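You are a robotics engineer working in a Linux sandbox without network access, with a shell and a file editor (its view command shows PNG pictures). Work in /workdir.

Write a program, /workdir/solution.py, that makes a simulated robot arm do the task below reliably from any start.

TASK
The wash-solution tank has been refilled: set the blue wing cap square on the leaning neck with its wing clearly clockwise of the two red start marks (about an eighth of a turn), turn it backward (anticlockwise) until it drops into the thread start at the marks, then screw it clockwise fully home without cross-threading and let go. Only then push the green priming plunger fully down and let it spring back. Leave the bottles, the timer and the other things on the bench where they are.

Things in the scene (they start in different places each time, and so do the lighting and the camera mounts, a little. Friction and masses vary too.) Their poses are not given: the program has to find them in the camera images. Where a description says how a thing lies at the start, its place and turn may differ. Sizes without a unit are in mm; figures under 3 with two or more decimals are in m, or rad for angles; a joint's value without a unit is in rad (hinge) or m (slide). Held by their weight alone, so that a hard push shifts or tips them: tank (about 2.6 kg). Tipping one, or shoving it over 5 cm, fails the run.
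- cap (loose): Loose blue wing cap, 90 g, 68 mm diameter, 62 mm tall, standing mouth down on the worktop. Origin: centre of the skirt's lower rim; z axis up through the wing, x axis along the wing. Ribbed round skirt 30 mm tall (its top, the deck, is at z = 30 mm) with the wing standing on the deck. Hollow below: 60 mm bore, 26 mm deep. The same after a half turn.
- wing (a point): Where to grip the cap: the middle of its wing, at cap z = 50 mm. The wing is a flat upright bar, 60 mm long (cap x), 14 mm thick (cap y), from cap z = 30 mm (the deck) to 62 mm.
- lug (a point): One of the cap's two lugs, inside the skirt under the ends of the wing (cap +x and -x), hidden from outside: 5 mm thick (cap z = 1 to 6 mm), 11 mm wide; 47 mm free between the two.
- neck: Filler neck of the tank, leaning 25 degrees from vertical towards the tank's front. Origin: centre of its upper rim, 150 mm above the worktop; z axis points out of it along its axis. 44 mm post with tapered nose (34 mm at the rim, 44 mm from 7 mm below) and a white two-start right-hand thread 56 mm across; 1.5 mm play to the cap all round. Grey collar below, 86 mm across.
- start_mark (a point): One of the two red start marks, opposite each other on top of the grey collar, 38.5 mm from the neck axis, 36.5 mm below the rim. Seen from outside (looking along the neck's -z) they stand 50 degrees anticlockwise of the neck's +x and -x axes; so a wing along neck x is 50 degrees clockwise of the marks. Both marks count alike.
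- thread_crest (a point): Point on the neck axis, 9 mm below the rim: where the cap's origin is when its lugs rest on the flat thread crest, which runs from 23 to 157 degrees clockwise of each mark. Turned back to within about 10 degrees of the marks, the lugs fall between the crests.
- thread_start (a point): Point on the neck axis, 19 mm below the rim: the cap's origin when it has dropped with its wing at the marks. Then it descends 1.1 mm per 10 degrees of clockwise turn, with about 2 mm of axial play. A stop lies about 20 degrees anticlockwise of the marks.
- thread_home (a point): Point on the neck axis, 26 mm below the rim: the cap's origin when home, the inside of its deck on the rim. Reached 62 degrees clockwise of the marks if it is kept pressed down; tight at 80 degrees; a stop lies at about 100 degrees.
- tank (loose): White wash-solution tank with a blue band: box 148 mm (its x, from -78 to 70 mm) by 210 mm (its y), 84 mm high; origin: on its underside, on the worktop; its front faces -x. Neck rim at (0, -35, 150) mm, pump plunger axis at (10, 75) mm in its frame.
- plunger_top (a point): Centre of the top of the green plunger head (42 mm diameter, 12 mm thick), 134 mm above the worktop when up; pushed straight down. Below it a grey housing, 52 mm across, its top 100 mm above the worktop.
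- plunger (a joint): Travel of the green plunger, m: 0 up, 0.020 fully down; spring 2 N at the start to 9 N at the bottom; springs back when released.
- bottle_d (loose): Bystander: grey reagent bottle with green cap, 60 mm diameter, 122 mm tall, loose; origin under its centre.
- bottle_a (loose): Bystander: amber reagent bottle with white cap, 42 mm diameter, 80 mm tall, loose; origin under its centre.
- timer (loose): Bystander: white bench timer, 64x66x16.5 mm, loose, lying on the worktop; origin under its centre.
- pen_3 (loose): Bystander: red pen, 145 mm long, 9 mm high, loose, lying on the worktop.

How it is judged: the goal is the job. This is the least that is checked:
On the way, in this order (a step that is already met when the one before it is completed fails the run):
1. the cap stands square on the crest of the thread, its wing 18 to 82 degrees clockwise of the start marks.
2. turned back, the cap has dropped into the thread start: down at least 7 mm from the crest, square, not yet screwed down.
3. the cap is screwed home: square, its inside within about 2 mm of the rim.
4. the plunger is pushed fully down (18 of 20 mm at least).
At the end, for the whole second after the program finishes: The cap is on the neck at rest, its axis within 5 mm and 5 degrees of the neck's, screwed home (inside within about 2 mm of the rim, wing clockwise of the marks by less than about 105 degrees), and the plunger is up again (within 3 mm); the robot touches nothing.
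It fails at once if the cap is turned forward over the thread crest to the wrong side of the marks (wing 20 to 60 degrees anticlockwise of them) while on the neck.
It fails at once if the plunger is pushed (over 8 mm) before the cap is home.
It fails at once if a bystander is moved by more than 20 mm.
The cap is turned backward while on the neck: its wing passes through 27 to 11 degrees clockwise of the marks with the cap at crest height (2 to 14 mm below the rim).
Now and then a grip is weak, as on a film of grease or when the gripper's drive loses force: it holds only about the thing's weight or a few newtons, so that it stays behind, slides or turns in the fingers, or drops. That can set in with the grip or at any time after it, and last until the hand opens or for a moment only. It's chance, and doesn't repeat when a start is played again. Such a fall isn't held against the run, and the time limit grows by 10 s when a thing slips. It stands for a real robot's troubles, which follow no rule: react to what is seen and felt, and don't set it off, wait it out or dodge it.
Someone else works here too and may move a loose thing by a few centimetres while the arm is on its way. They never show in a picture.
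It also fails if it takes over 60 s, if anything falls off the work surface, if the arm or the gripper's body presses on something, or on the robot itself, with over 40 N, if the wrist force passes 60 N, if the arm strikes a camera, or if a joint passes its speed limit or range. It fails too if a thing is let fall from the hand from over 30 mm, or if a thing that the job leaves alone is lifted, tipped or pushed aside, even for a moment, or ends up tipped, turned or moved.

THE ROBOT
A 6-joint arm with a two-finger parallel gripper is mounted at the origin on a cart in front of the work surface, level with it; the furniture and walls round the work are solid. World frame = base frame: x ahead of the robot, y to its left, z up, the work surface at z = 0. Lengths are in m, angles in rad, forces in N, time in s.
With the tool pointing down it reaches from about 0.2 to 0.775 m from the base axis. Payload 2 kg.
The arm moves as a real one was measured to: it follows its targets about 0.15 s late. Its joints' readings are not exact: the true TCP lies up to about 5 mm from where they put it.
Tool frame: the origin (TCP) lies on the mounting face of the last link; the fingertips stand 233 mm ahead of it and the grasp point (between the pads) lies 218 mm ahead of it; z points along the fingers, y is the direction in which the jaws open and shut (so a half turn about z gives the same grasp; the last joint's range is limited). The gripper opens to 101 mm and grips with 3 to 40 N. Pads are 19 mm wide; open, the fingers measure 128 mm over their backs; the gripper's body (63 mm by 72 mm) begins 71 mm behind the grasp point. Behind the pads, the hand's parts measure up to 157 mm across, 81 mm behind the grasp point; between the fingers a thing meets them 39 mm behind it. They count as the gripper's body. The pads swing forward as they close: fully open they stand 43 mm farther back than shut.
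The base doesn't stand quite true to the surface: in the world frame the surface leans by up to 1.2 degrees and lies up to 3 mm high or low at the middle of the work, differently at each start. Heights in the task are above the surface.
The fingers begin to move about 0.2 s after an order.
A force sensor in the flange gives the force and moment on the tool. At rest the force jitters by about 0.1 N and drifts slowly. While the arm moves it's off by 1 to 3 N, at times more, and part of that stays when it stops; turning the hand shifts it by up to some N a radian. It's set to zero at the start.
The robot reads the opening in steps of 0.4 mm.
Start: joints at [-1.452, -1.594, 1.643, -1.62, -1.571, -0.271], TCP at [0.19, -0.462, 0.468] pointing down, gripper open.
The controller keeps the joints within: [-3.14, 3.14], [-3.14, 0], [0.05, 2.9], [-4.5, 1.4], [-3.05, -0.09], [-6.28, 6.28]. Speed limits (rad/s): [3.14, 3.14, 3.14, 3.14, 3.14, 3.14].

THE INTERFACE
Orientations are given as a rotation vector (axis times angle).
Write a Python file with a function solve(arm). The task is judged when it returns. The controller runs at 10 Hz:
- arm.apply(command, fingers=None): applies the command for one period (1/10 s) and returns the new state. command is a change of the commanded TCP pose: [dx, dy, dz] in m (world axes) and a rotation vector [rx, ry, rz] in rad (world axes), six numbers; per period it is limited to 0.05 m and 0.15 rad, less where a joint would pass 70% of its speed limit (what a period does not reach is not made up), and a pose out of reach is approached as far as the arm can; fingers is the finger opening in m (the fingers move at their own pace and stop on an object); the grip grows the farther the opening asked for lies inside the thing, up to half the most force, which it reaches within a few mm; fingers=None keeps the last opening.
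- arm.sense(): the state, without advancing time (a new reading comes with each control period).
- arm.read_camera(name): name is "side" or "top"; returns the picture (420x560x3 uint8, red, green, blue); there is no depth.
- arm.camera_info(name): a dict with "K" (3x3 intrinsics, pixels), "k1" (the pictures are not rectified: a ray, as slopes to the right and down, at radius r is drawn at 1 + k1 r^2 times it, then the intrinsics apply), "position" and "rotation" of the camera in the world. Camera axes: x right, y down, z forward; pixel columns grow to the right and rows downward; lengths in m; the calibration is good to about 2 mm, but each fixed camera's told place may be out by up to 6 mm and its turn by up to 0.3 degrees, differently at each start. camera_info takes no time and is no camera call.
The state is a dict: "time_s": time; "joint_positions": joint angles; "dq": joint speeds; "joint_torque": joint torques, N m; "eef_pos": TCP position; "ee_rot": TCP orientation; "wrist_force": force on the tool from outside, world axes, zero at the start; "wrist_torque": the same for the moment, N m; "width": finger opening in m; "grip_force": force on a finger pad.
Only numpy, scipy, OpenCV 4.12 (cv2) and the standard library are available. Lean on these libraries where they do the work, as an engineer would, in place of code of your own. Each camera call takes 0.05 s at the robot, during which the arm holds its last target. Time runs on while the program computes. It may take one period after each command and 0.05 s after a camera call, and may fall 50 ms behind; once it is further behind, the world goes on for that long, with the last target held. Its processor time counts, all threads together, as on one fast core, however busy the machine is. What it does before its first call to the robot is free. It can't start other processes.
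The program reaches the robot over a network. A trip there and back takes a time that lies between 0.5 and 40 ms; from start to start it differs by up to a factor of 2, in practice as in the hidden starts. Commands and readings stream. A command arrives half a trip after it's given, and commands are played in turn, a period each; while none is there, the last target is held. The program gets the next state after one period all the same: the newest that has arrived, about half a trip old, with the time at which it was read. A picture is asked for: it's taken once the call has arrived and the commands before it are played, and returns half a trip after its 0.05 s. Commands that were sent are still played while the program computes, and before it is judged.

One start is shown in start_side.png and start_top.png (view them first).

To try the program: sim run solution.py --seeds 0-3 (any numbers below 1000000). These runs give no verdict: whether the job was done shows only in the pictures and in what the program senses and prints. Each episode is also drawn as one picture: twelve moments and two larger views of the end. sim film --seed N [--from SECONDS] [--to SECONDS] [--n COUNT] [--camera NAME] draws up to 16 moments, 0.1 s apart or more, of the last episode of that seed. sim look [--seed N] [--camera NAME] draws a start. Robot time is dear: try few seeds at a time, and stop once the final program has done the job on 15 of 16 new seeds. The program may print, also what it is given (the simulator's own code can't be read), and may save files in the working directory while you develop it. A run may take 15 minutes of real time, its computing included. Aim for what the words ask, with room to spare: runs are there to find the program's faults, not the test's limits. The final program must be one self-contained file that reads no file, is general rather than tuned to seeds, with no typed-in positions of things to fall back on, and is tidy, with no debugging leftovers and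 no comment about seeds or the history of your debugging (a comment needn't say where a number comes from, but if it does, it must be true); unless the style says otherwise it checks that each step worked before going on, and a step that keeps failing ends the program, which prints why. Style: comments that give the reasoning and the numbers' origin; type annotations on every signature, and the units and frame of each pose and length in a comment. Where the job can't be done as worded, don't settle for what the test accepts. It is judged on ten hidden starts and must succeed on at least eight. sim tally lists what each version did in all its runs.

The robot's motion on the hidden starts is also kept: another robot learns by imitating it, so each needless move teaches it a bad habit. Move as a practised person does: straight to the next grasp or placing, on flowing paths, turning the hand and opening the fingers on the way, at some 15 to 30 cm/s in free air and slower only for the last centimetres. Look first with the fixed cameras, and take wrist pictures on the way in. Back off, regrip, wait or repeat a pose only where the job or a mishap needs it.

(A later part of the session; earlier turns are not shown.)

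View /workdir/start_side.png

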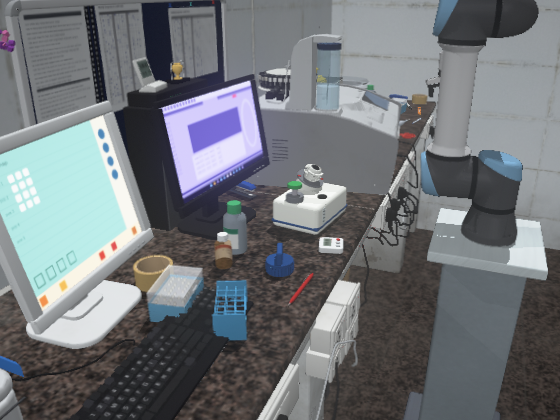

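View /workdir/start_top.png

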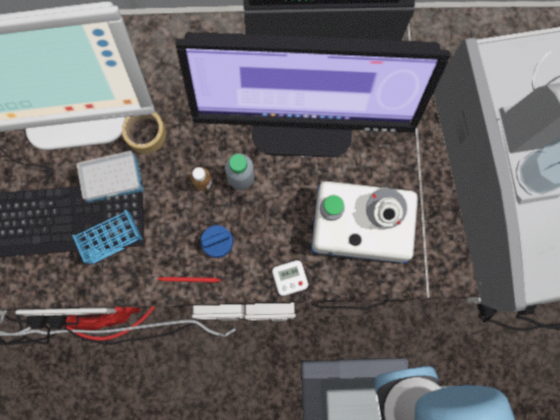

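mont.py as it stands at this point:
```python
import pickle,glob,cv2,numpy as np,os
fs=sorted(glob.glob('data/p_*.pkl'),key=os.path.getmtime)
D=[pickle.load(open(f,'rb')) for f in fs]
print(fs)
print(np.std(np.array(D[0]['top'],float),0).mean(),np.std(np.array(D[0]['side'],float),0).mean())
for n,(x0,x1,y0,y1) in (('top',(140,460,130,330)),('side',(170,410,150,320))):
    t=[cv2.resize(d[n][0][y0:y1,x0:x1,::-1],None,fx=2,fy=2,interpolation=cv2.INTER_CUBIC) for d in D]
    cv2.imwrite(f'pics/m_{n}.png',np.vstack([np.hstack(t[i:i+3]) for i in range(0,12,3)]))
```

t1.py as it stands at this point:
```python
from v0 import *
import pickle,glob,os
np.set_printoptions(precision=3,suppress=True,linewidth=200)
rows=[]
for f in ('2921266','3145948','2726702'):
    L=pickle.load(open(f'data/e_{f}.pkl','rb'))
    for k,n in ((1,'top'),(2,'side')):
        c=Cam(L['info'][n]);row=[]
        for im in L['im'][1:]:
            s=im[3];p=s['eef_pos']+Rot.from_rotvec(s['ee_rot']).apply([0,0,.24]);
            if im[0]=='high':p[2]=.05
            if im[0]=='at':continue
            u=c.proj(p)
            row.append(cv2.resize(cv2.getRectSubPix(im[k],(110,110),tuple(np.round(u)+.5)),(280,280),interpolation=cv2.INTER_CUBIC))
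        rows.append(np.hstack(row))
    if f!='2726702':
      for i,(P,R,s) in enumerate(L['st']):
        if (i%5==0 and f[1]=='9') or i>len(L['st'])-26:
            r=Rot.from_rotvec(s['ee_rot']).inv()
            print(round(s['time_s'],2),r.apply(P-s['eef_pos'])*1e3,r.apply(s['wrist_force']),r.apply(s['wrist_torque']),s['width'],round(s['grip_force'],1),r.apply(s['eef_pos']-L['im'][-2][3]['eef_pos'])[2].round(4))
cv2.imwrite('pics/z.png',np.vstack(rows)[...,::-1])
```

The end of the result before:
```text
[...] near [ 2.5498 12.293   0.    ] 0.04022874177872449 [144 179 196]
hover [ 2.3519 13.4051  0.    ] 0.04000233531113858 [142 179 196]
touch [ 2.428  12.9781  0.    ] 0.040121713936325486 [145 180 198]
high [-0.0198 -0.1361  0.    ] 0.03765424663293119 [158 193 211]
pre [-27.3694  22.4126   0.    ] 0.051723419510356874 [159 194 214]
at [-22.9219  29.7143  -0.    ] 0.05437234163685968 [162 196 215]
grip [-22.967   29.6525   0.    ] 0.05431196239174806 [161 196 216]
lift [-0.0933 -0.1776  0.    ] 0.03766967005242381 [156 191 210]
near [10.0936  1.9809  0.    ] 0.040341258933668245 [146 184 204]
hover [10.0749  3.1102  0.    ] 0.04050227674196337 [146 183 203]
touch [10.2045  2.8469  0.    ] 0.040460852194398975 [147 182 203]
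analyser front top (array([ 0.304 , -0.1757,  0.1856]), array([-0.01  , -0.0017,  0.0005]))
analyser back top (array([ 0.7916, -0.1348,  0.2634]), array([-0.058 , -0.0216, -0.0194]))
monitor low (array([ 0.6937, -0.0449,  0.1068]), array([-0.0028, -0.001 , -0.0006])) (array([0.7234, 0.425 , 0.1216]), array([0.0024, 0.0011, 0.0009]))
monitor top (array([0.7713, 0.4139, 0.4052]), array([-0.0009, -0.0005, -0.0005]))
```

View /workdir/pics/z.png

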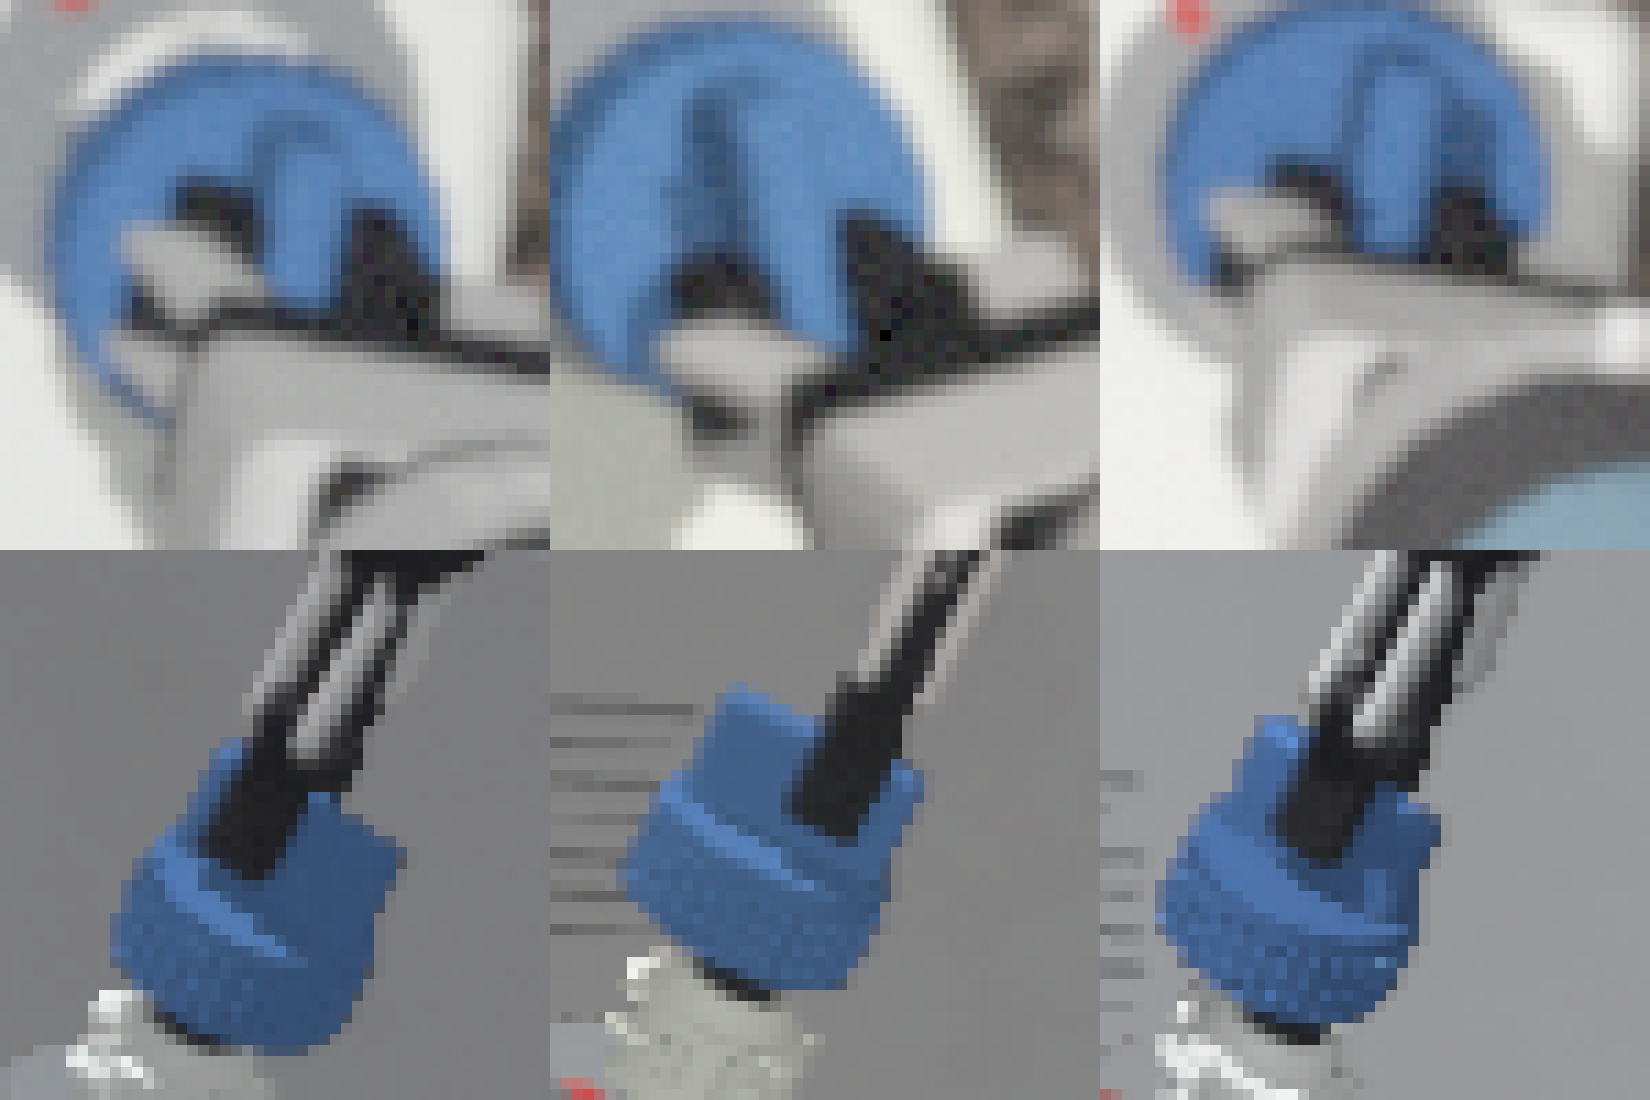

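```bash
cd /workdir; cat > part1.py <<'E'
"""Screw the wing cap onto the tank's leaning neck, then push the priming plunger.

The cameras' calibration and the arm's readings are each out by more than the cap's
1.5 mm of play.  So the held cap is measured against the neck in the same pictures,
where those errors cancel, and every height along the thread is then found by touch.

Units: m, rad, N, N m, s, and px in pictures.  Frames:
  arm      the base frame as the arm's readings give it; all commands are in it
  picture  the base frame as the top camera gives it; some mm from the arm frame
  tool, cap, neck, tank   as the task defines them
"""
from __future__ import annotations

from dataclasses import dataclass, replace
from itertools import product
from typing import Any, Callable, Sequence

import cv2
import numpy as np
from scipy.interpolate import BPoly
from scipy.ndimage import map_coordinates
from scipy.optimize import least_squares
from scipy.spatial.transform import Rotation

Array = np.ndarray
MM = 1e-3
DEG = np.pi / 180
UP = np.array([0.0, 0.0, 1.0])


class Failure(Exception):
    """A step keeps failing; the message says which and why."""


# ------------------------------------------------------------------------ geometry

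@dataclass(frozen=True)
class Pose:
    """A frame within a parent frame: origin p (m) and rotation matrix R."""

    p: Array
    R: Array

    def __matmul__(self, other: Pose) -> Pose:
        return Pose(self.apply(other.p), self.R @ other.R)

    def apply(self, points: Array) -> Array:
        """Points (m) of this frame, expressed in the parent frame."""
        return np.asarray(points) @ self.R.T + self.p

    def inverse(self) -> Pose:
        return Pose(-self.R.T @ self.p, self.R.T)

    def moved(self, shift: Array) -> Pose:
        """The same frame, shifted (m, parent axes)."""
        return Pose(self.p + shift, self.R)

    @property
    def yaw(self) -> float:
        """Heading of the x axis about the parent's z, rad."""
        return float(np.arctan2(self.R[1, 0], self.R[0, 0]))


def pose(x: float = 0.0, y: float = 0.0, z: float = 0.0, yaw: float = 0.0,
         pitch: float = 0.0, roll: float = 0.0) -> Pose:
    """A frame at x, y, z (m), turned about its z, then y, then x (rad)."""
    return Pose(np.array([x, y, z], float),
                Rotation.from_euler("ZYX", [yaw, pitch, roll]).as_matrix())


def box(xs: Sequence[float], ys: Sequence[float], zs: Sequence[float]) -> Array:
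    """Corner points (m) of a box whose limits are given in mm."""
    return np.array(list(product(xs, ys, zs))) * MM


def cylinder(radius: float, zs: Sequence[float]) -> Array:
    """Rim points (m) of a cylinder about z whose sizes are given in mm."""
    turns = np.linspace(0, 2 * np.pi, 36, endpoint=False)
    return np.array([(radius * np.cos(a), radius * np.sin(a), z)
                     for a in turns for z in zs]) * MM


def wrap(angle: float, period: float = 2 * np.pi) -> float:
    """The equivalent angle nearest zero, rad."""
    return (angle + period / 2) % period - period / 2


def norm(vector: Array) -> float:
    return float(np.linalg.norm(vector))


def lean(a: Pose, b: Pose) -> float:
    """Angle (rad) between the z axes of two frames with the same parent."""
    return float(np.arccos(np.clip(a.R[:, 2] @ b.R[:, 2], -1, 1)))


# Sizes are the task's, unless a comment says otherwise.
# Cap frame.  The wing's edges look rounded in the pictures; a 2 mm chamfer stands for that.
SKIRT = cylinder(34, (0, 30))
WING = np.vstack([box((-30, 30), (-5, 5), (30, 60)), box((-28, 28), (-7, 7), (30, 60)),
                  box((-28, 28), (-5, 5), (62,))])
# Tank frame.
NECK = pose(0, -35 * MM, 150 * MM, pitch=-25 * DEG)
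PLUNGER_TOP = np.array([10, 75, 134]) * MM
PLUNGER_HEAD = PLUNGER_TOP - 6 * MM * UP       # middle of the 12 mm thick head
MARK_TURN = 50 * DEG                           # marks, anticlockwise of neck x
REAR_MARK = (NECK @ pose(yaw=MARK_TURN)).apply(np.array([38.5, 0, -36.5]) * MM)
TANK_HEIGHT = 84 * MM
PLUNGER_TRAVEL = 20 * MM
# Depths of the cap's origin below the rim, along the neck's -z.
CREST_DEPTH, START_DEPTH, HOME_DEPTH = 9 * MM, 19 * MM, 26 * MM
THREAD_LEAD = 1.1 * MM / (10 * DEG)            # m per rad of clockwise turn
# Tool frame.  TIPS and GRIP have z pointing back up the hand, like the things handled.
TIPS = pose(z=233 * MM, roll=np.pi)
# The cap when gripped as planned: the grasp point (218 mm) 1 mm above the wing point
# (50 mm), which leaves 6 mm between fingertips and deck for the surface's height error.
GRIP = pose(z=269 * MM, roll=np.pi)
# The fingers shut on the wing; their thickness and the hand's taper are read off pictures.
FINGERS = [box((-9.5, 9.5), (7 * side, 17 * side), (195, 232)) for side in (-1, 1)]
HAND = np.vstack([box((-12, 12), (-22, 22), (234,)), box((-18, 18), (-40, 40), (190,)),
                  box((-36, 36), (-60, 60), (140, 0))])
# The wrist's round, pale blue lid, on the tool axis; both sizes fitted to top pictures.
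LID_CENTRE = np.array([0, 0, -140]) * MM
LID_RADIUS = 38 * MM


# -------------------------------------------------------------------------- vision

@dataclass(frozen=True)
class Camera:
    """A fixed camera: its pose in the picture frame, intrinsics (px) and distortion."""

    mount: Pose
    K: Array
    k1: float

    @staticmethod
    def from_info(info: dict[str, Any]) -> Camera:
        turn = Rotation.from_rotvec(info["rotation"]).as_matrix()
        return Camera(Pose(np.array(info["position"], float), turn),
                      np.array(info["K"], float), float(info["k1"]))

    def project(self, points: Array) -> Array:
        """Pixels (column, row) of picture-frame points (m)."""
        local = (points - self.mount.p) @ self.mount.R
        slope = local[..., :2] / local[..., 2:]
        slope = slope * (1 + self.k1 * (slope ** 2).sum(-1, keepdims=True))
        return slope @ self.K[:2, :2].T + self.K[:2, 2]

    def at_height(self, pixel: Array, z: float) -> Array:
        """The picture-frame point (m) at height z (m) that a pixel shows."""
        slope = cv2.undistortPoints(np.array(pixel, float).reshape(1, 1, 2), self.K,
                                    np.array([self.k1, 0, 0, 0])).ravel()
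        ray = self.mount.R @ np.append(slope, 1)
        return self.mount.p + ray * (z - self.mount.p[2]) / ray[2]

    def scale(self, point: Array) -> float:
        """Pixels per m at a picture-frame point (m)."""
        return float(self.K[0, 0] / ((point - self.mount.p) @ self.mount.R[:, 2]))

    def shifted(self, pixels: Array) -> Camera:
        """Over a few cm, any error of the mount amounts to a shift of the picture (px)."""
        K = self.K.copy()
        K[:2, 2] += pixels
        return replace(self, K=K)


def disc(size: int) -> Array:
    return cv2.getStructuringElement(cv2.MORPH_ELLIPSE, (size, size))


def window(image: Array, centre: Array, reach: int) -> tuple[Array, Array]:
    """A float copy of the picture within reach of a centre, and its corner (all px)."""
    centre = np.round(centre)
    patch = cv2.getRectSubPix(image, (2 * reach + 1,) * 2, tuple(map(float, centre)))
    return patch.astype(np.float32), centre - reach


def blobs(strength: Array, level: float, least: int, most: int) -> list[Array]:
    """Centres (px) of the patches above a level whose area (px) is within the limits."""
    count, labels, stats, _ = cv2.connectedComponentsWithStats(np.uint8(strength > level))
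    centres = []
    for label in range(1, count):
        x, y, width, height, area = stats[label]
        if least <= area <= most:
            rows, columns = np.nonzero(labels[y:y + height, x:x + width] == label)
            # Edge pixels count in part; the weight saturates so that shading has no say.
            weight = np.minimum(strength[rows + y, columns + x] - level, level / 2)
            centres.append(np.average(np.c_[columns + x, rows + y], axis=0, weights=weight))
    return centres


def colour_excess(image: Array, channel: int) -> Array:
    """How far one colour channel exceeds both others, in grey levels."""
    planes = list(cv2.split(image))
    return cv2.subtract(planes.pop(channel), cv2.max(*planes)).astype(np.float32)


def darkness(image: Array, size: int) -> Array:
    """0 to 1: how dark spots narrower than size (px) are against light surroundings."""
    grey = cv2.cvtColor(image, cv2.COLOR_RGB2GRAY)
    around = cv2.morphologyEx(grey, cv2.MORPH_CLOSE, np.ones((size, size), np.uint8))
    return (around > 90) * (1 - grey / (around + np.float32(1)))


class TankSpots:
    """Candidates (px) for the tank's landmarks in a top picture.

    At about 2 mm per px the plunger head covers some 350 px, the neck's mouth and the
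    black vent on the tank's top some 120 px each, and a start mark about 10 px.
    """

    def __init__(self, image: Array) -> None:
        self.green = blobs(colour_excess(image, 1), 22, 120, 600)
        self.dark = blobs(darkness(image, 17), 0.4, 70, 200)
        self.red = blobs(colour_excess(image, 0), 25, 3, 50)


@dataclass(frozen=True)
class Tank:
    """What is known of the tank."""

    pose: Pose              # picture frame
    vent: Array | None      # the black spot on its top, m, tank frame
    side: Camera            # the side camera, made to agree with the top one at the neck


def find_tank(top: Camera, side: Camera, top_image: Array, side_image: Array) -> Tank | None:
    """Find the tank, in full view, by its plunger, its neck's mouth and a start mark."""
    spots = TankSpots(top_image)
    span = (PLUNGER_HEAD - NECK.p)[:2]
    marks = [top.at_height(pixel, REAR_MARK[2]) for pixel in spots.red]
    found, least = None, 10 * MM
    for green, dark in product(spots.green, spots.dark):
        mouth = top.at_height(dark, NECK.p[2])
        seen = (top.at_height(green, PLUNGER_HEAD[2]) - mouth)[:2]
        turn = pose(yaw=np.angle(complex(*seen) / complex(*span)))
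        guess = turn.moved(mouth - turn.apply(NECK.p))
        misfit = abs(norm(seen) - norm(span)) + min(
            (norm(mark - guess.apply(REAR_MARK)) for mark in marks), default=np.inf)
        if misfit < least:
            found, least = guess, misfit
    if found is None:
        return None
    # The task doesn't place the vent, so learn it: the dark spot on the top's front part.
    on_top = [found.inverse().apply(top.at_height(pixel, TANK_HEIGHT)) for pixel in spots.dark]
    vent = next((p for p in on_top if -78 * MM < p[0] < -20 * MM and abs(p[1]) < 105 * MM), None)

    # The unmistakable green head aligns the side camera to a px; the mouth does the rest.
    expected = side.project(found.apply(PLUNGER_HEAD))
    heads = [p for p in blobs(colour_excess(side_image, 1), 18, 40, 220)
             if norm(p - expected) < 14]
    if not heads:
        return None
    side = side.shifted(heads[0] - expected)
    expected = side.project(found.apply(NECK.p))
    patch, corner = window(side_image, expected, 7)
    grey = patch.mean(axis=2)
    black, white = grey[5:10, 5:10].min(), grey.max()
    # Only near-black counts: the grey background shows just behind the thin rim.
    blackness = 1 - (grey - black) / (0.3 * (white - black))
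    mouths = [p + corner for p in blobs(blackness, 0.4, 15, 80)
              if norm(p + corner - expected) < 3]
    return Tank(found, vent, side.shifted(mouths[0] - expected) if mouths else side)


def track_tank(tank: Tank, top: Camera, image: Array) -> Pose | None:
    """The tank's picture-frame pose from those landmarks that the hand leaves in view."""
    spots = TankSpots(image)
    landmarks = [(PLUNGER_HEAD, spots.green), (REAR_MARK, spots.red), (NECK.p, spots.dark)]
    if tank.vent is not None:
        landmarks.append((tank.vent, spots.dark))
    # Plan positions as complex numbers (m): in the tank frame, and as seen.
    pairs = [(complex(*point[:2]), complex(*seen[:2]))
             for point, pixels in landmarks for pixel in pixels
             if norm((seen := top.at_height(pixel, point[2])) - tank.pose.apply(point)) < 0.07]
    if len(pairs) < 2:
        return None
    own, seen = np.array(pairs).T

    def agreeing(guess: Pose) -> Array:
        return abs(own * np.exp(1j * guess.yaw) + complex(*guess.p[:2]) - seen) < 1.5 * MM

    def rigid_fit(use: Array) -> Pose:
        a, b = own[use], seen[use]
        yaw = np.angle(np.vdot(a - a.mean(), b - b.mean()))
        origin = b.mean() - a.mean() * np.exp(1j * yaw)
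        return pose(origin.real, origin.imag, yaw=yaw)

    if agreeing(tank.pose).sum() >= 2:
        return tank.pose
    guesses = [rigid_fit(np.array([i, j])) for i in range(len(own)) for j in range(i)]
    support = max((agreeing(guess) for guess in guesses
                   if abs(wrap(guess.yaw - tank.pose.yaw)) < 30 * DEG), key=np.sum, default=None)
    return rigid_fit(support) if support is not None and support.sum() >= 2 else None


class CapView:
    """The cap-coloured region within reach (px) of a pixel: its mask and its outline."""

    def __init__(self, image: Array, centre: Array, reach: int) -> None:
        patch, self.corner = window(image, centre, reach)
        blue, pale = self.colours(patch)
        self.mask = cv2.morphologyEx(np.uint8((blue > 25) & ~pale), cv2.MORPH_OPEN, disc(3))
        # Where the pale blue rack overlaps the cap, the border is not the cap's outline.
        border = (self.mask > cv2.erode(self.mask, disc(3))) \
            & (cv2.dilate(np.uint8(pale), disc(5)) == 0)
        rows, columns = np.nonzero(border)
        smooth = cv2.GaussianBlur(np.float32(self.mask), (0, 0), 1.0)
        outward = -np.stack(np.gradient(smooth))[:, rows, columns]
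        outward /= np.linalg.norm(outward, axis=0) + 1e-9
        # To a fraction of a px, the edge lies where the colour falls off along the normal.
        along = np.arange(-1.5, 2.1, 0.5)
        start = np.stack([rows, columns])
        profile = map_coordinates(blue, start[..., None] + outward[..., None] * along,
                                  order=1, mode="nearest")
        fall = np.maximum(-np.diff(profile), 1e-3) ** 2
        edge = start + outward * (fall @ (along[1:] - 0.25) / fall.sum(axis=1))
        self.outline = edge[::-1].T + self.corner

    @staticmethod
    def colours(patch: Array) -> tuple[Array, Array]:
        """Strength of the cap's blue (grey levels), and a mask of paler blue things.

        In the pictures the cap's green lies about 0.4 of the way from its red to its
        blue; on the rack and the arm's lids it lies 0.6 of the way or more.
        """
        red, green, blue = cv2.split(patch)
        strength = np.maximum(np.minimum((green - red) / 0.4, (blue - green) / 0.6), 0)
        return strength, (blue - red > 30) & (green - red > 0.57 * (blue - red))

    def match(self, shapes: Sequence[Array]) -> tuple[float, Array]:
        """Slide a silhouette over the mask: the best correlation and its shift (px)."""
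        corner = np.floor(np.vstack(shapes).min(axis=0)) - 3
        width, height = (np.vstack(shapes).max(axis=0) - corner + 5).astype(int)
        template = np.zeros((height, width), np.uint8)
        for shape in shapes:
            cv2.fillConvexPoly(template, np.int32((shape - corner) * 16), 1, shift=4)
        scores = cv2.matchTemplate(self.mask, template, cv2.TM_CCOEFF_NORMED)
        _, score, _, place = cv2.minMaxLoc(scores)
        return score, place + self.corner - corner

    def near(self, shapes: Sequence[Array], within: float) -> Array:
        """The outline points inside a silhouette or within some px of it."""
        return self.outline[distance_outside(self.outline, shapes) < within]


def silhouette(camera: Camera, body: Pose, parts: Sequence[Array] = (SKIRT, WING)) -> list[Array]:
    """One polygon (px) for each convex part of a body posed in the picture frame."""
    pixels = [camera.project(body.apply(part)) for part in parts]
    return [p[cv2.convexHull(np.float32(p), returnPoints=False).ravel()] for p in pixels]


def distance_outside(points: Array, shapes: Sequence[Array]) -> Array:
    """Signed distance (px, negative inside) of points from a union of convex polygons."""
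    distances = []
    for shape in shapes:
        normal = (np.roll(shape, -1, axis=0) - shape)[:, ::-1] * (1, -1)
        normal /= np.linalg.norm(normal, axis=1, keepdims=True)
        distances.append((points @ normal.T - (shape * normal).sum(axis=1)).max(axis=1))
    return np.min(distances, axis=0)


def robust_fit(misfit: Callable[[Array], Array], start: Sequence[float],
               scale: Sequence[float]) -> Array:
    """Minimise misfits (px); those well over 0.5 px belong to something else in view."""
    return least_squares(misfit, start, x_scale=scale, loss="cauchy", f_scale=0.5,
                         ftol=1e-3, max_nfev=20).x


def find_cap(top: Camera, side: Camera, top_image: Array, side_image: Array,
             height: float = 0.0) -> tuple[Pose, Camera] | None:
    """Find the cap standing at a height (m), in full view.

    Returns its picture-frame pose, and the side camera made to agree with the top one there.
    """
    blue, pale = CapView.colours(top_image.astype(np.float32))
    # The skirt covers about 800 px; the opening removes the tank's thin blue band.
    solid = cv2.morphologyEx(np.uint8((blue > 25) & ~pale), cv2.MORPH_OPEN, disc(7))
    for centre in blobs(np.float32(solid), 0.5, 550, 1300):
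        # The wing's edges and its shadow all run along the wing: take the main direction
        # of the gradients within 10 px of the middle, well inside the 16 px skirt.
        patch = window(top_image, centre, 10)[0][..., 2]
        gradient = cv2.Scharr(patch, -1, 1, 0) + 1j * cv2.Scharr(patch, -1, 0, 1)
        angle = np.angle((gradient[disc(21) > 0] ** 2).sum()) / 2 + np.pi / 2
        middle = top.at_height(centre, height + 15 * MM)
        wing = top.at_height(centre + (np.cos(angle), np.sin(angle)), middle[2]) - middle
        guess = pose(*middle[:2], height, np.arctan2(wing[1], wing[0]))

        view = CapView(side_image, side.project(guess.p + 30 * MM * UP), 36)
        score, shift = view.match(silhouette(side, guess))
        if score < 0.6:
            continue
        from_top = CapView(top_image, centre, 26).near(silhouette(top, guess), 3)
        from_side = view.near(silhouette(side.shifted(shift), guess), 3)

        def misfit(v: Array) -> Array:
            cap = pose(v[0], v[1], height, v[2])
            return np.r_[distance_outside(from_top, silhouette(top, cap)),
                         distance_outside(from_side, silhouette(side.shifted(v[3:]), cap))]

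        v = robust_fit(misfit, [*guess.p[:2], guess.yaw, *shift], [MM, MM, DEG, 1, 1])
        if np.mean(abs(misfit(v)) < 1) > 0.8:
            return pose(v[0], v[1], height, v[2]), side.shifted(v[3:])
    return None


def track_cap(cap: Pose, side: Camera, image: Array) -> Pose | None:
    """The standing cap's picture-frame pose from the side alone; the arm hides it from above."""
    view = CapView(image, side.project(cap.p + 30 * MM * UP), 55)
    score, shift = view.match(silhouette(side, cap))
    if score < 0.5:
        return None
    guess = cap
    if norm(shift) > 1.5:      # It has been moved, and so perhaps turned as well.
        place = side.at_height(side.project(cap.p) + shift, cap.p[2])
        guess = max((pose(*place, cap.yaw + turn) for turn in np.arange(-90, 90, 10) * DEG),
                    key=lambda turned: view.match(silhouette(side, turned))[0])
    points = view.near(silhouette(side, guess), 3)

    def misfit(v: Array) -> Array:
        return distance_outside(points, silhouette(side, pose(v[0], v[1], cap.p[2], v[2])))

    x, y, yaw = robust_fit(misfit, [*guess.p[:2], guess.yaw], [MM, MM, DEG])
    seen = pose(x, y, cap.p[2], yaw)
    # Unless it has plainly moved, the earlier two-camera pose is the better one.
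    return seen if norm(seen.p - cap.p) > 3 * MM else cap


def sight_wrist(top: Camera, image: Array, tcp: Pose) -> Array:
    """Arm frame minus picture frame (m, level), from the lid of the upright wrist.

    tcp is in the arm frame.  Zero if the lid isn't made out: the grip then lands up to
    a centimetre off the wing's middle, which the look at the neck still measures.
    """
    centre = tcp.apply(LID_CENTRE)
    patch, corner = window(image, top.project(centre), 45)
    mask = cv2.morphologyEx(np.uint8(CapView.colours(patch)[1]), cv2.MORPH_CLOSE, disc(3))
    points = np.argwhere(mask > cv2.erode(mask, disc(3)))[:, ::-1] + corner
    radius = LID_RADIUS * top.scale(centre)
    if len(points) < 60:
        return np.zeros(3)

    def misfit(v: Array) -> Array:
        return np.linalg.norm(points - v[:2], axis=1) - v[2]

    v = robust_fit(misfit, [*top.project(centre), radius], [1, 1, 0.1])
    if abs(v[2] - radius) > 2 or np.sum(abs(misfit(v)) < 1) < np.pi * radius:
        return np.zeros(3)
    return centre - top.at_height(v[:2], centre[2])


def sight_held_cap(top: Camera, side: Camera, top_image: Array, side_image: Array,
                   tcp: Pose, held: Pose) -> tuple[Pose, Array] | None:
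    """Measure the cap in the hand near the neck, from the outlines of cap and finger.

    tcp is in the arm frame and held is the cap's supposed pose in the tool frame.
    Returns its measured pose in the tool frame, and arm frame minus picture frame (m).
    Between the flat pads the wing can only slide (tool x, z) and pivot (about tool y).
    """
    def in_hand(x: float, z: float, pivot: float) -> Pose:
        return pose(x, 0, z, pitch=pivot) @ pose(z=30 * MM, roll=np.pi)

    # x and z place the deck's centre, the middle of the silhouette at any pivot.
    deck = held.apply(30 * MM * UP)
    middle = tcp.apply(deck)
    top_view = CapView(top_image, top.project(middle), 42)
    side_view = CapView(side_image, side.project(middle), 36)
    score, shift, pivot = max(
        ((*side_view.match(silhouette(side, tcp @ in_hand(deck[0], deck[2], pivot))), pivot)
         for pivot in np.arange(-60, 61, 10) * DEG), key=lambda match: match[0])
    if score < 0.5:
        return None
    v = np.r_[side.mount.R[:, :2] @ shift / side.scale(middle), deck[0], deck[2], pivot]
    finger = min(FINGERS, key=lambda part: norm(tcp.apply(part[0]) - side.mount.p))

    def misfit(v: Array) -> Array:
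        hand = tcp.moved(v[:3])
        cap = hand @ in_hand(*v[3:])
        # From the side, what shows blue is the cap less the finger in front of it.
        beside = np.maximum(distance_outside(from_side, silhouette(side, cap)),
                            -distance_outside(from_side, silhouette(side, hand, [finger])))
        above = distance_outside(from_top, silhouette(top, cap))
        return np.r_[beside, above, v[:3] / (30 * MM)]    # Last: the frames lie close.

    for within in (6, 2):      # px; the points are chosen anew once the fit is near.
        hand = tcp.moved(v[:3])
        cap = hand @ in_hand(*v[3:])
        from_side = side_view.near(silhouette(side, cap), min(within, 3))
        from_top = top_view.near(silhouette(top, cap), within)
        from_top = from_top[distance_outside(from_top, silhouette(top, hand, [HAND])) > 1]
        v = robust_fit(misfit, v, [MM] * 5 + [DEG])
    if len(from_top) < 12 or np.mean(abs(misfit(v)) < 1) < 0.7:
        return None
    return in_hand(*v[3:]), -v[:3]
E
cat > t3.py <<'E'
from part1 import *
import part1,pickle,glob,os,time
np.set_printoptions(precision=1,suppress=True,linewidth=200)
rf=part1.robust_fit
def spy(m,s,sc):
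    v=rf(m,s,sc);r=m(v);spy.r=(len(r),round(np.mean(abs(r)<1),2),round(np.median(r),2),round(np.median(abs(r)),2));spy.r=' '.join(map(str,spy.r));return v
part1.robust_fit=spy
def draw(im,cam,c,shapes,z=7,r=26):
    p,co=window(im,cam.project(c),r);o=cv2.resize(np.uint8(255*(p/255)**.7),None,fx=z,fy=z,interpolation=0)
    for s in shapes:cv2.polylines(o,[np.int32((s-co+.5)*z)],True,(255,255,0))
    for q in CapView(im,cam.project(c),r).outline:cv2.circle(o,tuple(np.int32((q-co+.5)*z)),1,(255,0,0),-1)
    return o[...,::-1]
if __name__=='__main__':
  for f in sorted(glob.glob('data/p_*.pkl'),key=os.path.getmtime):
    d=pickle.load(open(f,'rb'));T=Camera.from_info(d['top_i']);S=Camera.from_info(d['side_i'])
    for k in (0,1):
        t0=time.process_time();t=find_tank(T,S,d['top'][k],d['side'][k]);t1=time.process_time();c,s=find_cap(T,S,d['top'][k],d['side'][k]);t2=time.process_time();q=spy.r
        c2=track_cap(pose(*(c.p+[.02,-.02,0]),c.yaw+.4),s,d['side'][2]);t3=time.process_time()
        print(t.pose.p[:2]/MM,round(t.pose.yaw/DEG,1),t.vent[:2]/MM,t.side.K[:2,2]-S.K[:2,2],c.p[:2]/MM,round(c.yaw/DEG,1),s.K[:2,2]-S.K[:2,2],q,(c2.p-c.p)[:2]/MM,round(wrap(c2.yaw-c.yaw,np.pi)/DEG,1),np.diff([t0,t1,t2,t3])*1e3)
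  rows=[]
  for f in ('2921266','3145948','2726702'):
    L=pickle.load(open(f'data/e_{f}.pkl','rb'));T=Camera.from_info(L['info']['top']);S=Camera.from_info(L['info']['side'])
    t=find_tank(T,S,*L['im'][0][1:3]);row=[]
    for tag,a,b,s in L['im'][1:]:
        tcp=Pose(s['eef_pos'],Rotation.from_rotvec(s['ee_rot']).as_matrix())
        if tag in('high','pre','at'):print(tag,sight_wrist(T,a,tcp)/MM,spy.r)
        if tag in('near','hover','touch'):
            t0=time.process_time();h,o=sight_held_cap(T,t.side,a,b,tcp,GRIP);t0=time.process_time()-t0;hand=tcp.moved(-o);c=hand@h
            t2=track_tank(replace(t,pose=t.pose.moved(np.array([.02,.01,0]))),T,a)
            print(tag,h.p/MM,round(np.arcsin(h.R[0,2])/DEG,1),o/MM,(t.pose@NECK).inverse().apply(c.p)/MM,spy.r,round(t0,3),t2 and ((t2@NECK).p-(t.pose@NECK).p)/MM)
            if tag!='near':row+=[draw(a,T,c.apply(.03*UP),silhouette(T,c)+silhouette(T,hand,[HAND])),draw(b,t.side,c.apply(.03*UP),silhouette(t.side,c)+silhouette(t.side,hand,FINGERS[:1]))]
    rows.append(np.hstack(row))
  cv2.imwrite('pics/z.png',np.vstack(rows))
E
OMP_NUM_THREADS=1 python3 t3.py
```

View /workdir/pics/z.png

```text
[526.7  54.9] 5.9 [-48.5  19.6] [ 0.1 -0.5] [495.3 296.7] 140.0 [-0.3 -0.1] 173 0.99 -0.24 0.27 [ 0.  -0.1] -0.0 [30.9 34.5 18. ]
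[526.8  54.8] 5.8 [-48.5  19.6] [ 0.2 -0.5] [495.2 296.8] 139.7 [-0.4 -0.1] 173 0.99 -0.2 0.25 [ 0.1 -0.1] 0.2 [22.3 31.9 12.5]
[521.   30.1] -9.6 [-49.7  20.3] [0.9 3.6] [515.6 362.7] -157.7 [1.8 2.6] 185 1.0 -0.22 0.25 [ 0.1 -0.2] 0.0 [16.9 20.2 12. ]
[521.   30.2] -9.6 [-49.8  20.3] [0.9 3.6] [515.7 362.7] -157.7 [1.8 2.5] 185 1.0 -0.23 0.25 [ 0.  -0.1] 0.0 [15.8 19.2 13.8]
[576.6  36.7] -12.0 [-49.3  20. ] [-1.1  3.8] [471.7 444.4] -155.9 [-0.6  1.9] 187 0.98 -0.37 0.37 [ 0.2 -0.4] 0.0 [18.8 31.9 22.1]
[576.6  36.7] -12.0 [-49.3  20. ] [-1.1  3.8] [471.4 444.2] -155.9 [-0.7  2. ] 188 0.99 -0.32 0.33 [ 0.2 -0.4] 0.1 [14.5 24.7 21.7]
[571.9  80.7] 14.1 [-50.5  19.9] [ 0.2 -1.1] [454.1 363.4] 133.6 [ 0.2 -2.3] 178 0.99 -0.18 0.24 [ 0.2 -0.4] -0.3 [19.5 25.2 12.3]
[571.9  80.7] 14.1 [-50.5  19.9] [ 0.2 -1.1] [454.2 363.5] 133.4 [ 0.2 -2.3] 178 0.99 -0.18 0.23 [ 0.2 -0.5] -0.1 [20.1 27.8 12.6]
[581.1  20.2] -10.7 [-50.8  20.1] [ 1.  -0.3] [467.2 365.1] 171.7 [ 0.4 -1.1] 181 0.99 -0.22 0.25 [ 0.1 -0.1] 0.4 [11.8 16.3 11.4]
[581.1  20.2] -10.7 [-50.7  20.1] [ 1.  -0.3] [467.2 365.1] 171.5 [ 0.4 -1. ] 181 0.99 -0.24 0.26 [ 0.1 -0.1] 0.2 [12.  19.6 13.3]
[565.4  58.7] 3.9 [-49.2  20. ] [-1.   1.7] [540.6 404.5] -126.2 [ 0.2 -0.3] 161 0.9 -0.32 0.35 [ 0.1 -0.3] -0.2 [19.3 16.3 11.8]
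[565.4  58.7] 3.9 [-49.3  20. ] [-0.9  0.8] [540.7 404.5] -126.8 [ 0.3 -0.2] 161 0.88 -0.3 0.33 [ 0.1 -0.3] 0.4 [18.1 24.3 11.9]
[575.1 121.8] -7.9 [-50.1  19.4] [-2.5  0.6] [463.1 374.4] -160.4 [-2.1 -0.3] 184 0.95 -0.18 0.22 [ 0.3 -0.9] 23.7 [16.5 15.7  9.7]
[575.1 121.8] -8.0 [-50.1  19.4] [-2.5  0.6] [463.  374.4] -160.9 [-2.1 -0.3] 184 0.95 -0.2 0.23 [ 0.3 -0.9] 24.2 [14.7 15.4  9.3]
[583.   86.9] 5.3 [-48.8  20.6] [-0.5 -0.3] [455.1 432.1] 148.0 [ 0.2 -1.1] 189 1.0 -0.24 0.27 [ 0.1 -0.2] -0.3 [15.9 13.4  9.2]
[583.1  86.9] 5.3 [-48.8  20.6] [-0.6 -0.3] [455.1 432. ] 147.9 [ 0.2 -1.1] 188 1.0 -0.24 0.27 [ 0.1 -0.2] -0.2 [14.  14.7  9.5]
[546.1  24.5] -10.1 [-50.1  20.2] [-1.3  1.9] [466.2 302.9] 109.4 [-0.7  1. ] 178 0.99 -0.22 0.25 [ 0.  -0.1] 0.0 [15.  20.2 10.6]
[546.1  24.5] -10.1 [-50.1  20.2] [-1.3  1.9] [466.2 302.9] 109.5 [-0.7  1. ] 178 0.99 -0.2 0.25 [ 0.  -0.2] -0.1 [13.5 18.4 11.3]
[554.9  94.3] 8.2 [-50.6  19.7] [-0.   4.3] [503.8 427.5] 148.9 [1.1 5.3] 182 0.99 -0.29 0.3 [ 0.1 -0.2] -0.1 [19.  15.8 10. ]
[554.9  94.3] 8.2 [-50.6  19.6] [-0.   4.3] [503.8 427.6] 148.9 [1.2 5.3] 182 0.99 -0.29 0.3 [ 0.1 -0.2] -0.0 [17.9 16.3  9.7]
[526.6 105. ] 8.5 [-50.1  20. ] [ 1.3 -2.1] [490.7 319.4] 123.2 [ 1.2 -2.6] 195 0.84 -0.29 0.35 [ 0.1 -0.1] -0.3 [19.4 17.9 10.3]
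[526.6 105. ] 8.5 [-50.1  20. ] [ 1.2 -2.2] [490.7 319.4] 123.2 [ 1.2 -2.6] 196 0.84 -0.27 0.34 [ 0.1 -0.1] -0.3 [23.4 20.1 11.5]
[535.6  34.6] 2.7 [-50.1  18.8] [-6.1 -1.3] [521.  338.6] -118.8 [-6.7 -0.8] 180 1.0 -0.26 0.29 [ 0.1 -0.1] -0.2 [15.6 18.5 11. ]
[535.7  34.6] 2.7 [-50.1  18.8] [-6.1 -1.3] [521.  338.6] -118.8 [-6.7 -0.8] 180 1.0 -0.26 0.28 [ 0.1 -0.1] -0.2 [13.6 17.8 13. ]
high [-2.8 -0.2  0. ] 197 0.75 0.12 0.49
pre [-3.4 -0.7  0. ] 181 0.73 0.17 0.47
at [-3.7 -1.1 -0. ] 158 0.79 0.11 0.41
near [ -9.7   0.  268.9] 1.8 [-5.3 -0.7 -3.6] [-15.9  80.5  37.8] 118 0.97 -0.12 0.2 0.057 [0.2 0.8 0. ]
hover [-10.8   0.  269.2] 3.4 [-6.   1.8 -3. ] [-4.  -0.8 15.9] 118 0.96 -0.15 0.3 0.047 [-0.6 -0.3  0. ]
touch [ -9.9   0.  269.7] 2.9 [-5.9  1.5 -3.6] [-2.3 -0.5 -9.8] 119 0.99 -0.1 0.17 0.04 [ 1. -0.  0.]
high [ 5.9 -4.7  0. ] 198 0.82 0.07 0.41
pre [ 5.1 -5.7  0. ] 144 0.98 -0.0 0.28
at [ 4.8 -5.8  0. ] 135 0.99 -0.01 0.26
near [  5.   0. 272.] 3.7 [ 2.6 -6.4 -3. ] [23.  84.3 22.7] 137 0.96 -0.17 0.22 0.067 [0. 0. 0.]
hover [  5.1   0.  272.1] 3.0 [ 2.  -5.6 -2.3] [ 5.5  5.9 15.1] 140 0.93 -0.18 0.22 0.041 [-0.3  0.   0. ]
touch [  3.3   0.  272.5] 5.2 [ 2.1 -5.6 -2.4] [ 3.4  5.8 -8.5] 140 0.96 -0.19 0.23 0.04 [-0.2  0.1  0. ]
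high [-2.5 -2.2  0. ] 197 0.73 0.13 0.51
pre [-3.9 -3.5  0. ] 282 0.4 5.55 5.55
at [0. 0. 0.] 319 0.19 1.53 4.34
near [ -1.7   0.  271.1] 4.9 [-6.9 -2.6 -7.4] [-8.2 82.3 40. ] 115 0.88 -0.13 0.27 0.045 [ 0. -0.  0.]
hover [ -1.8   0.  271.2] 4.2 [-7.6 -1.2 -7.2] [ 7.5  2.9 17.3] 116 0.93 -0.15 0.25 0.041 [-0.   0.1  0. ]
touch [ -2.5   0.  270.8] 5.4 [-7.8 -1.3 -7.3] [ 7.6  3.2 -1.7] 115 0.9 -0.11 0.25 0.043 [0.4 0.1 0. ]
```

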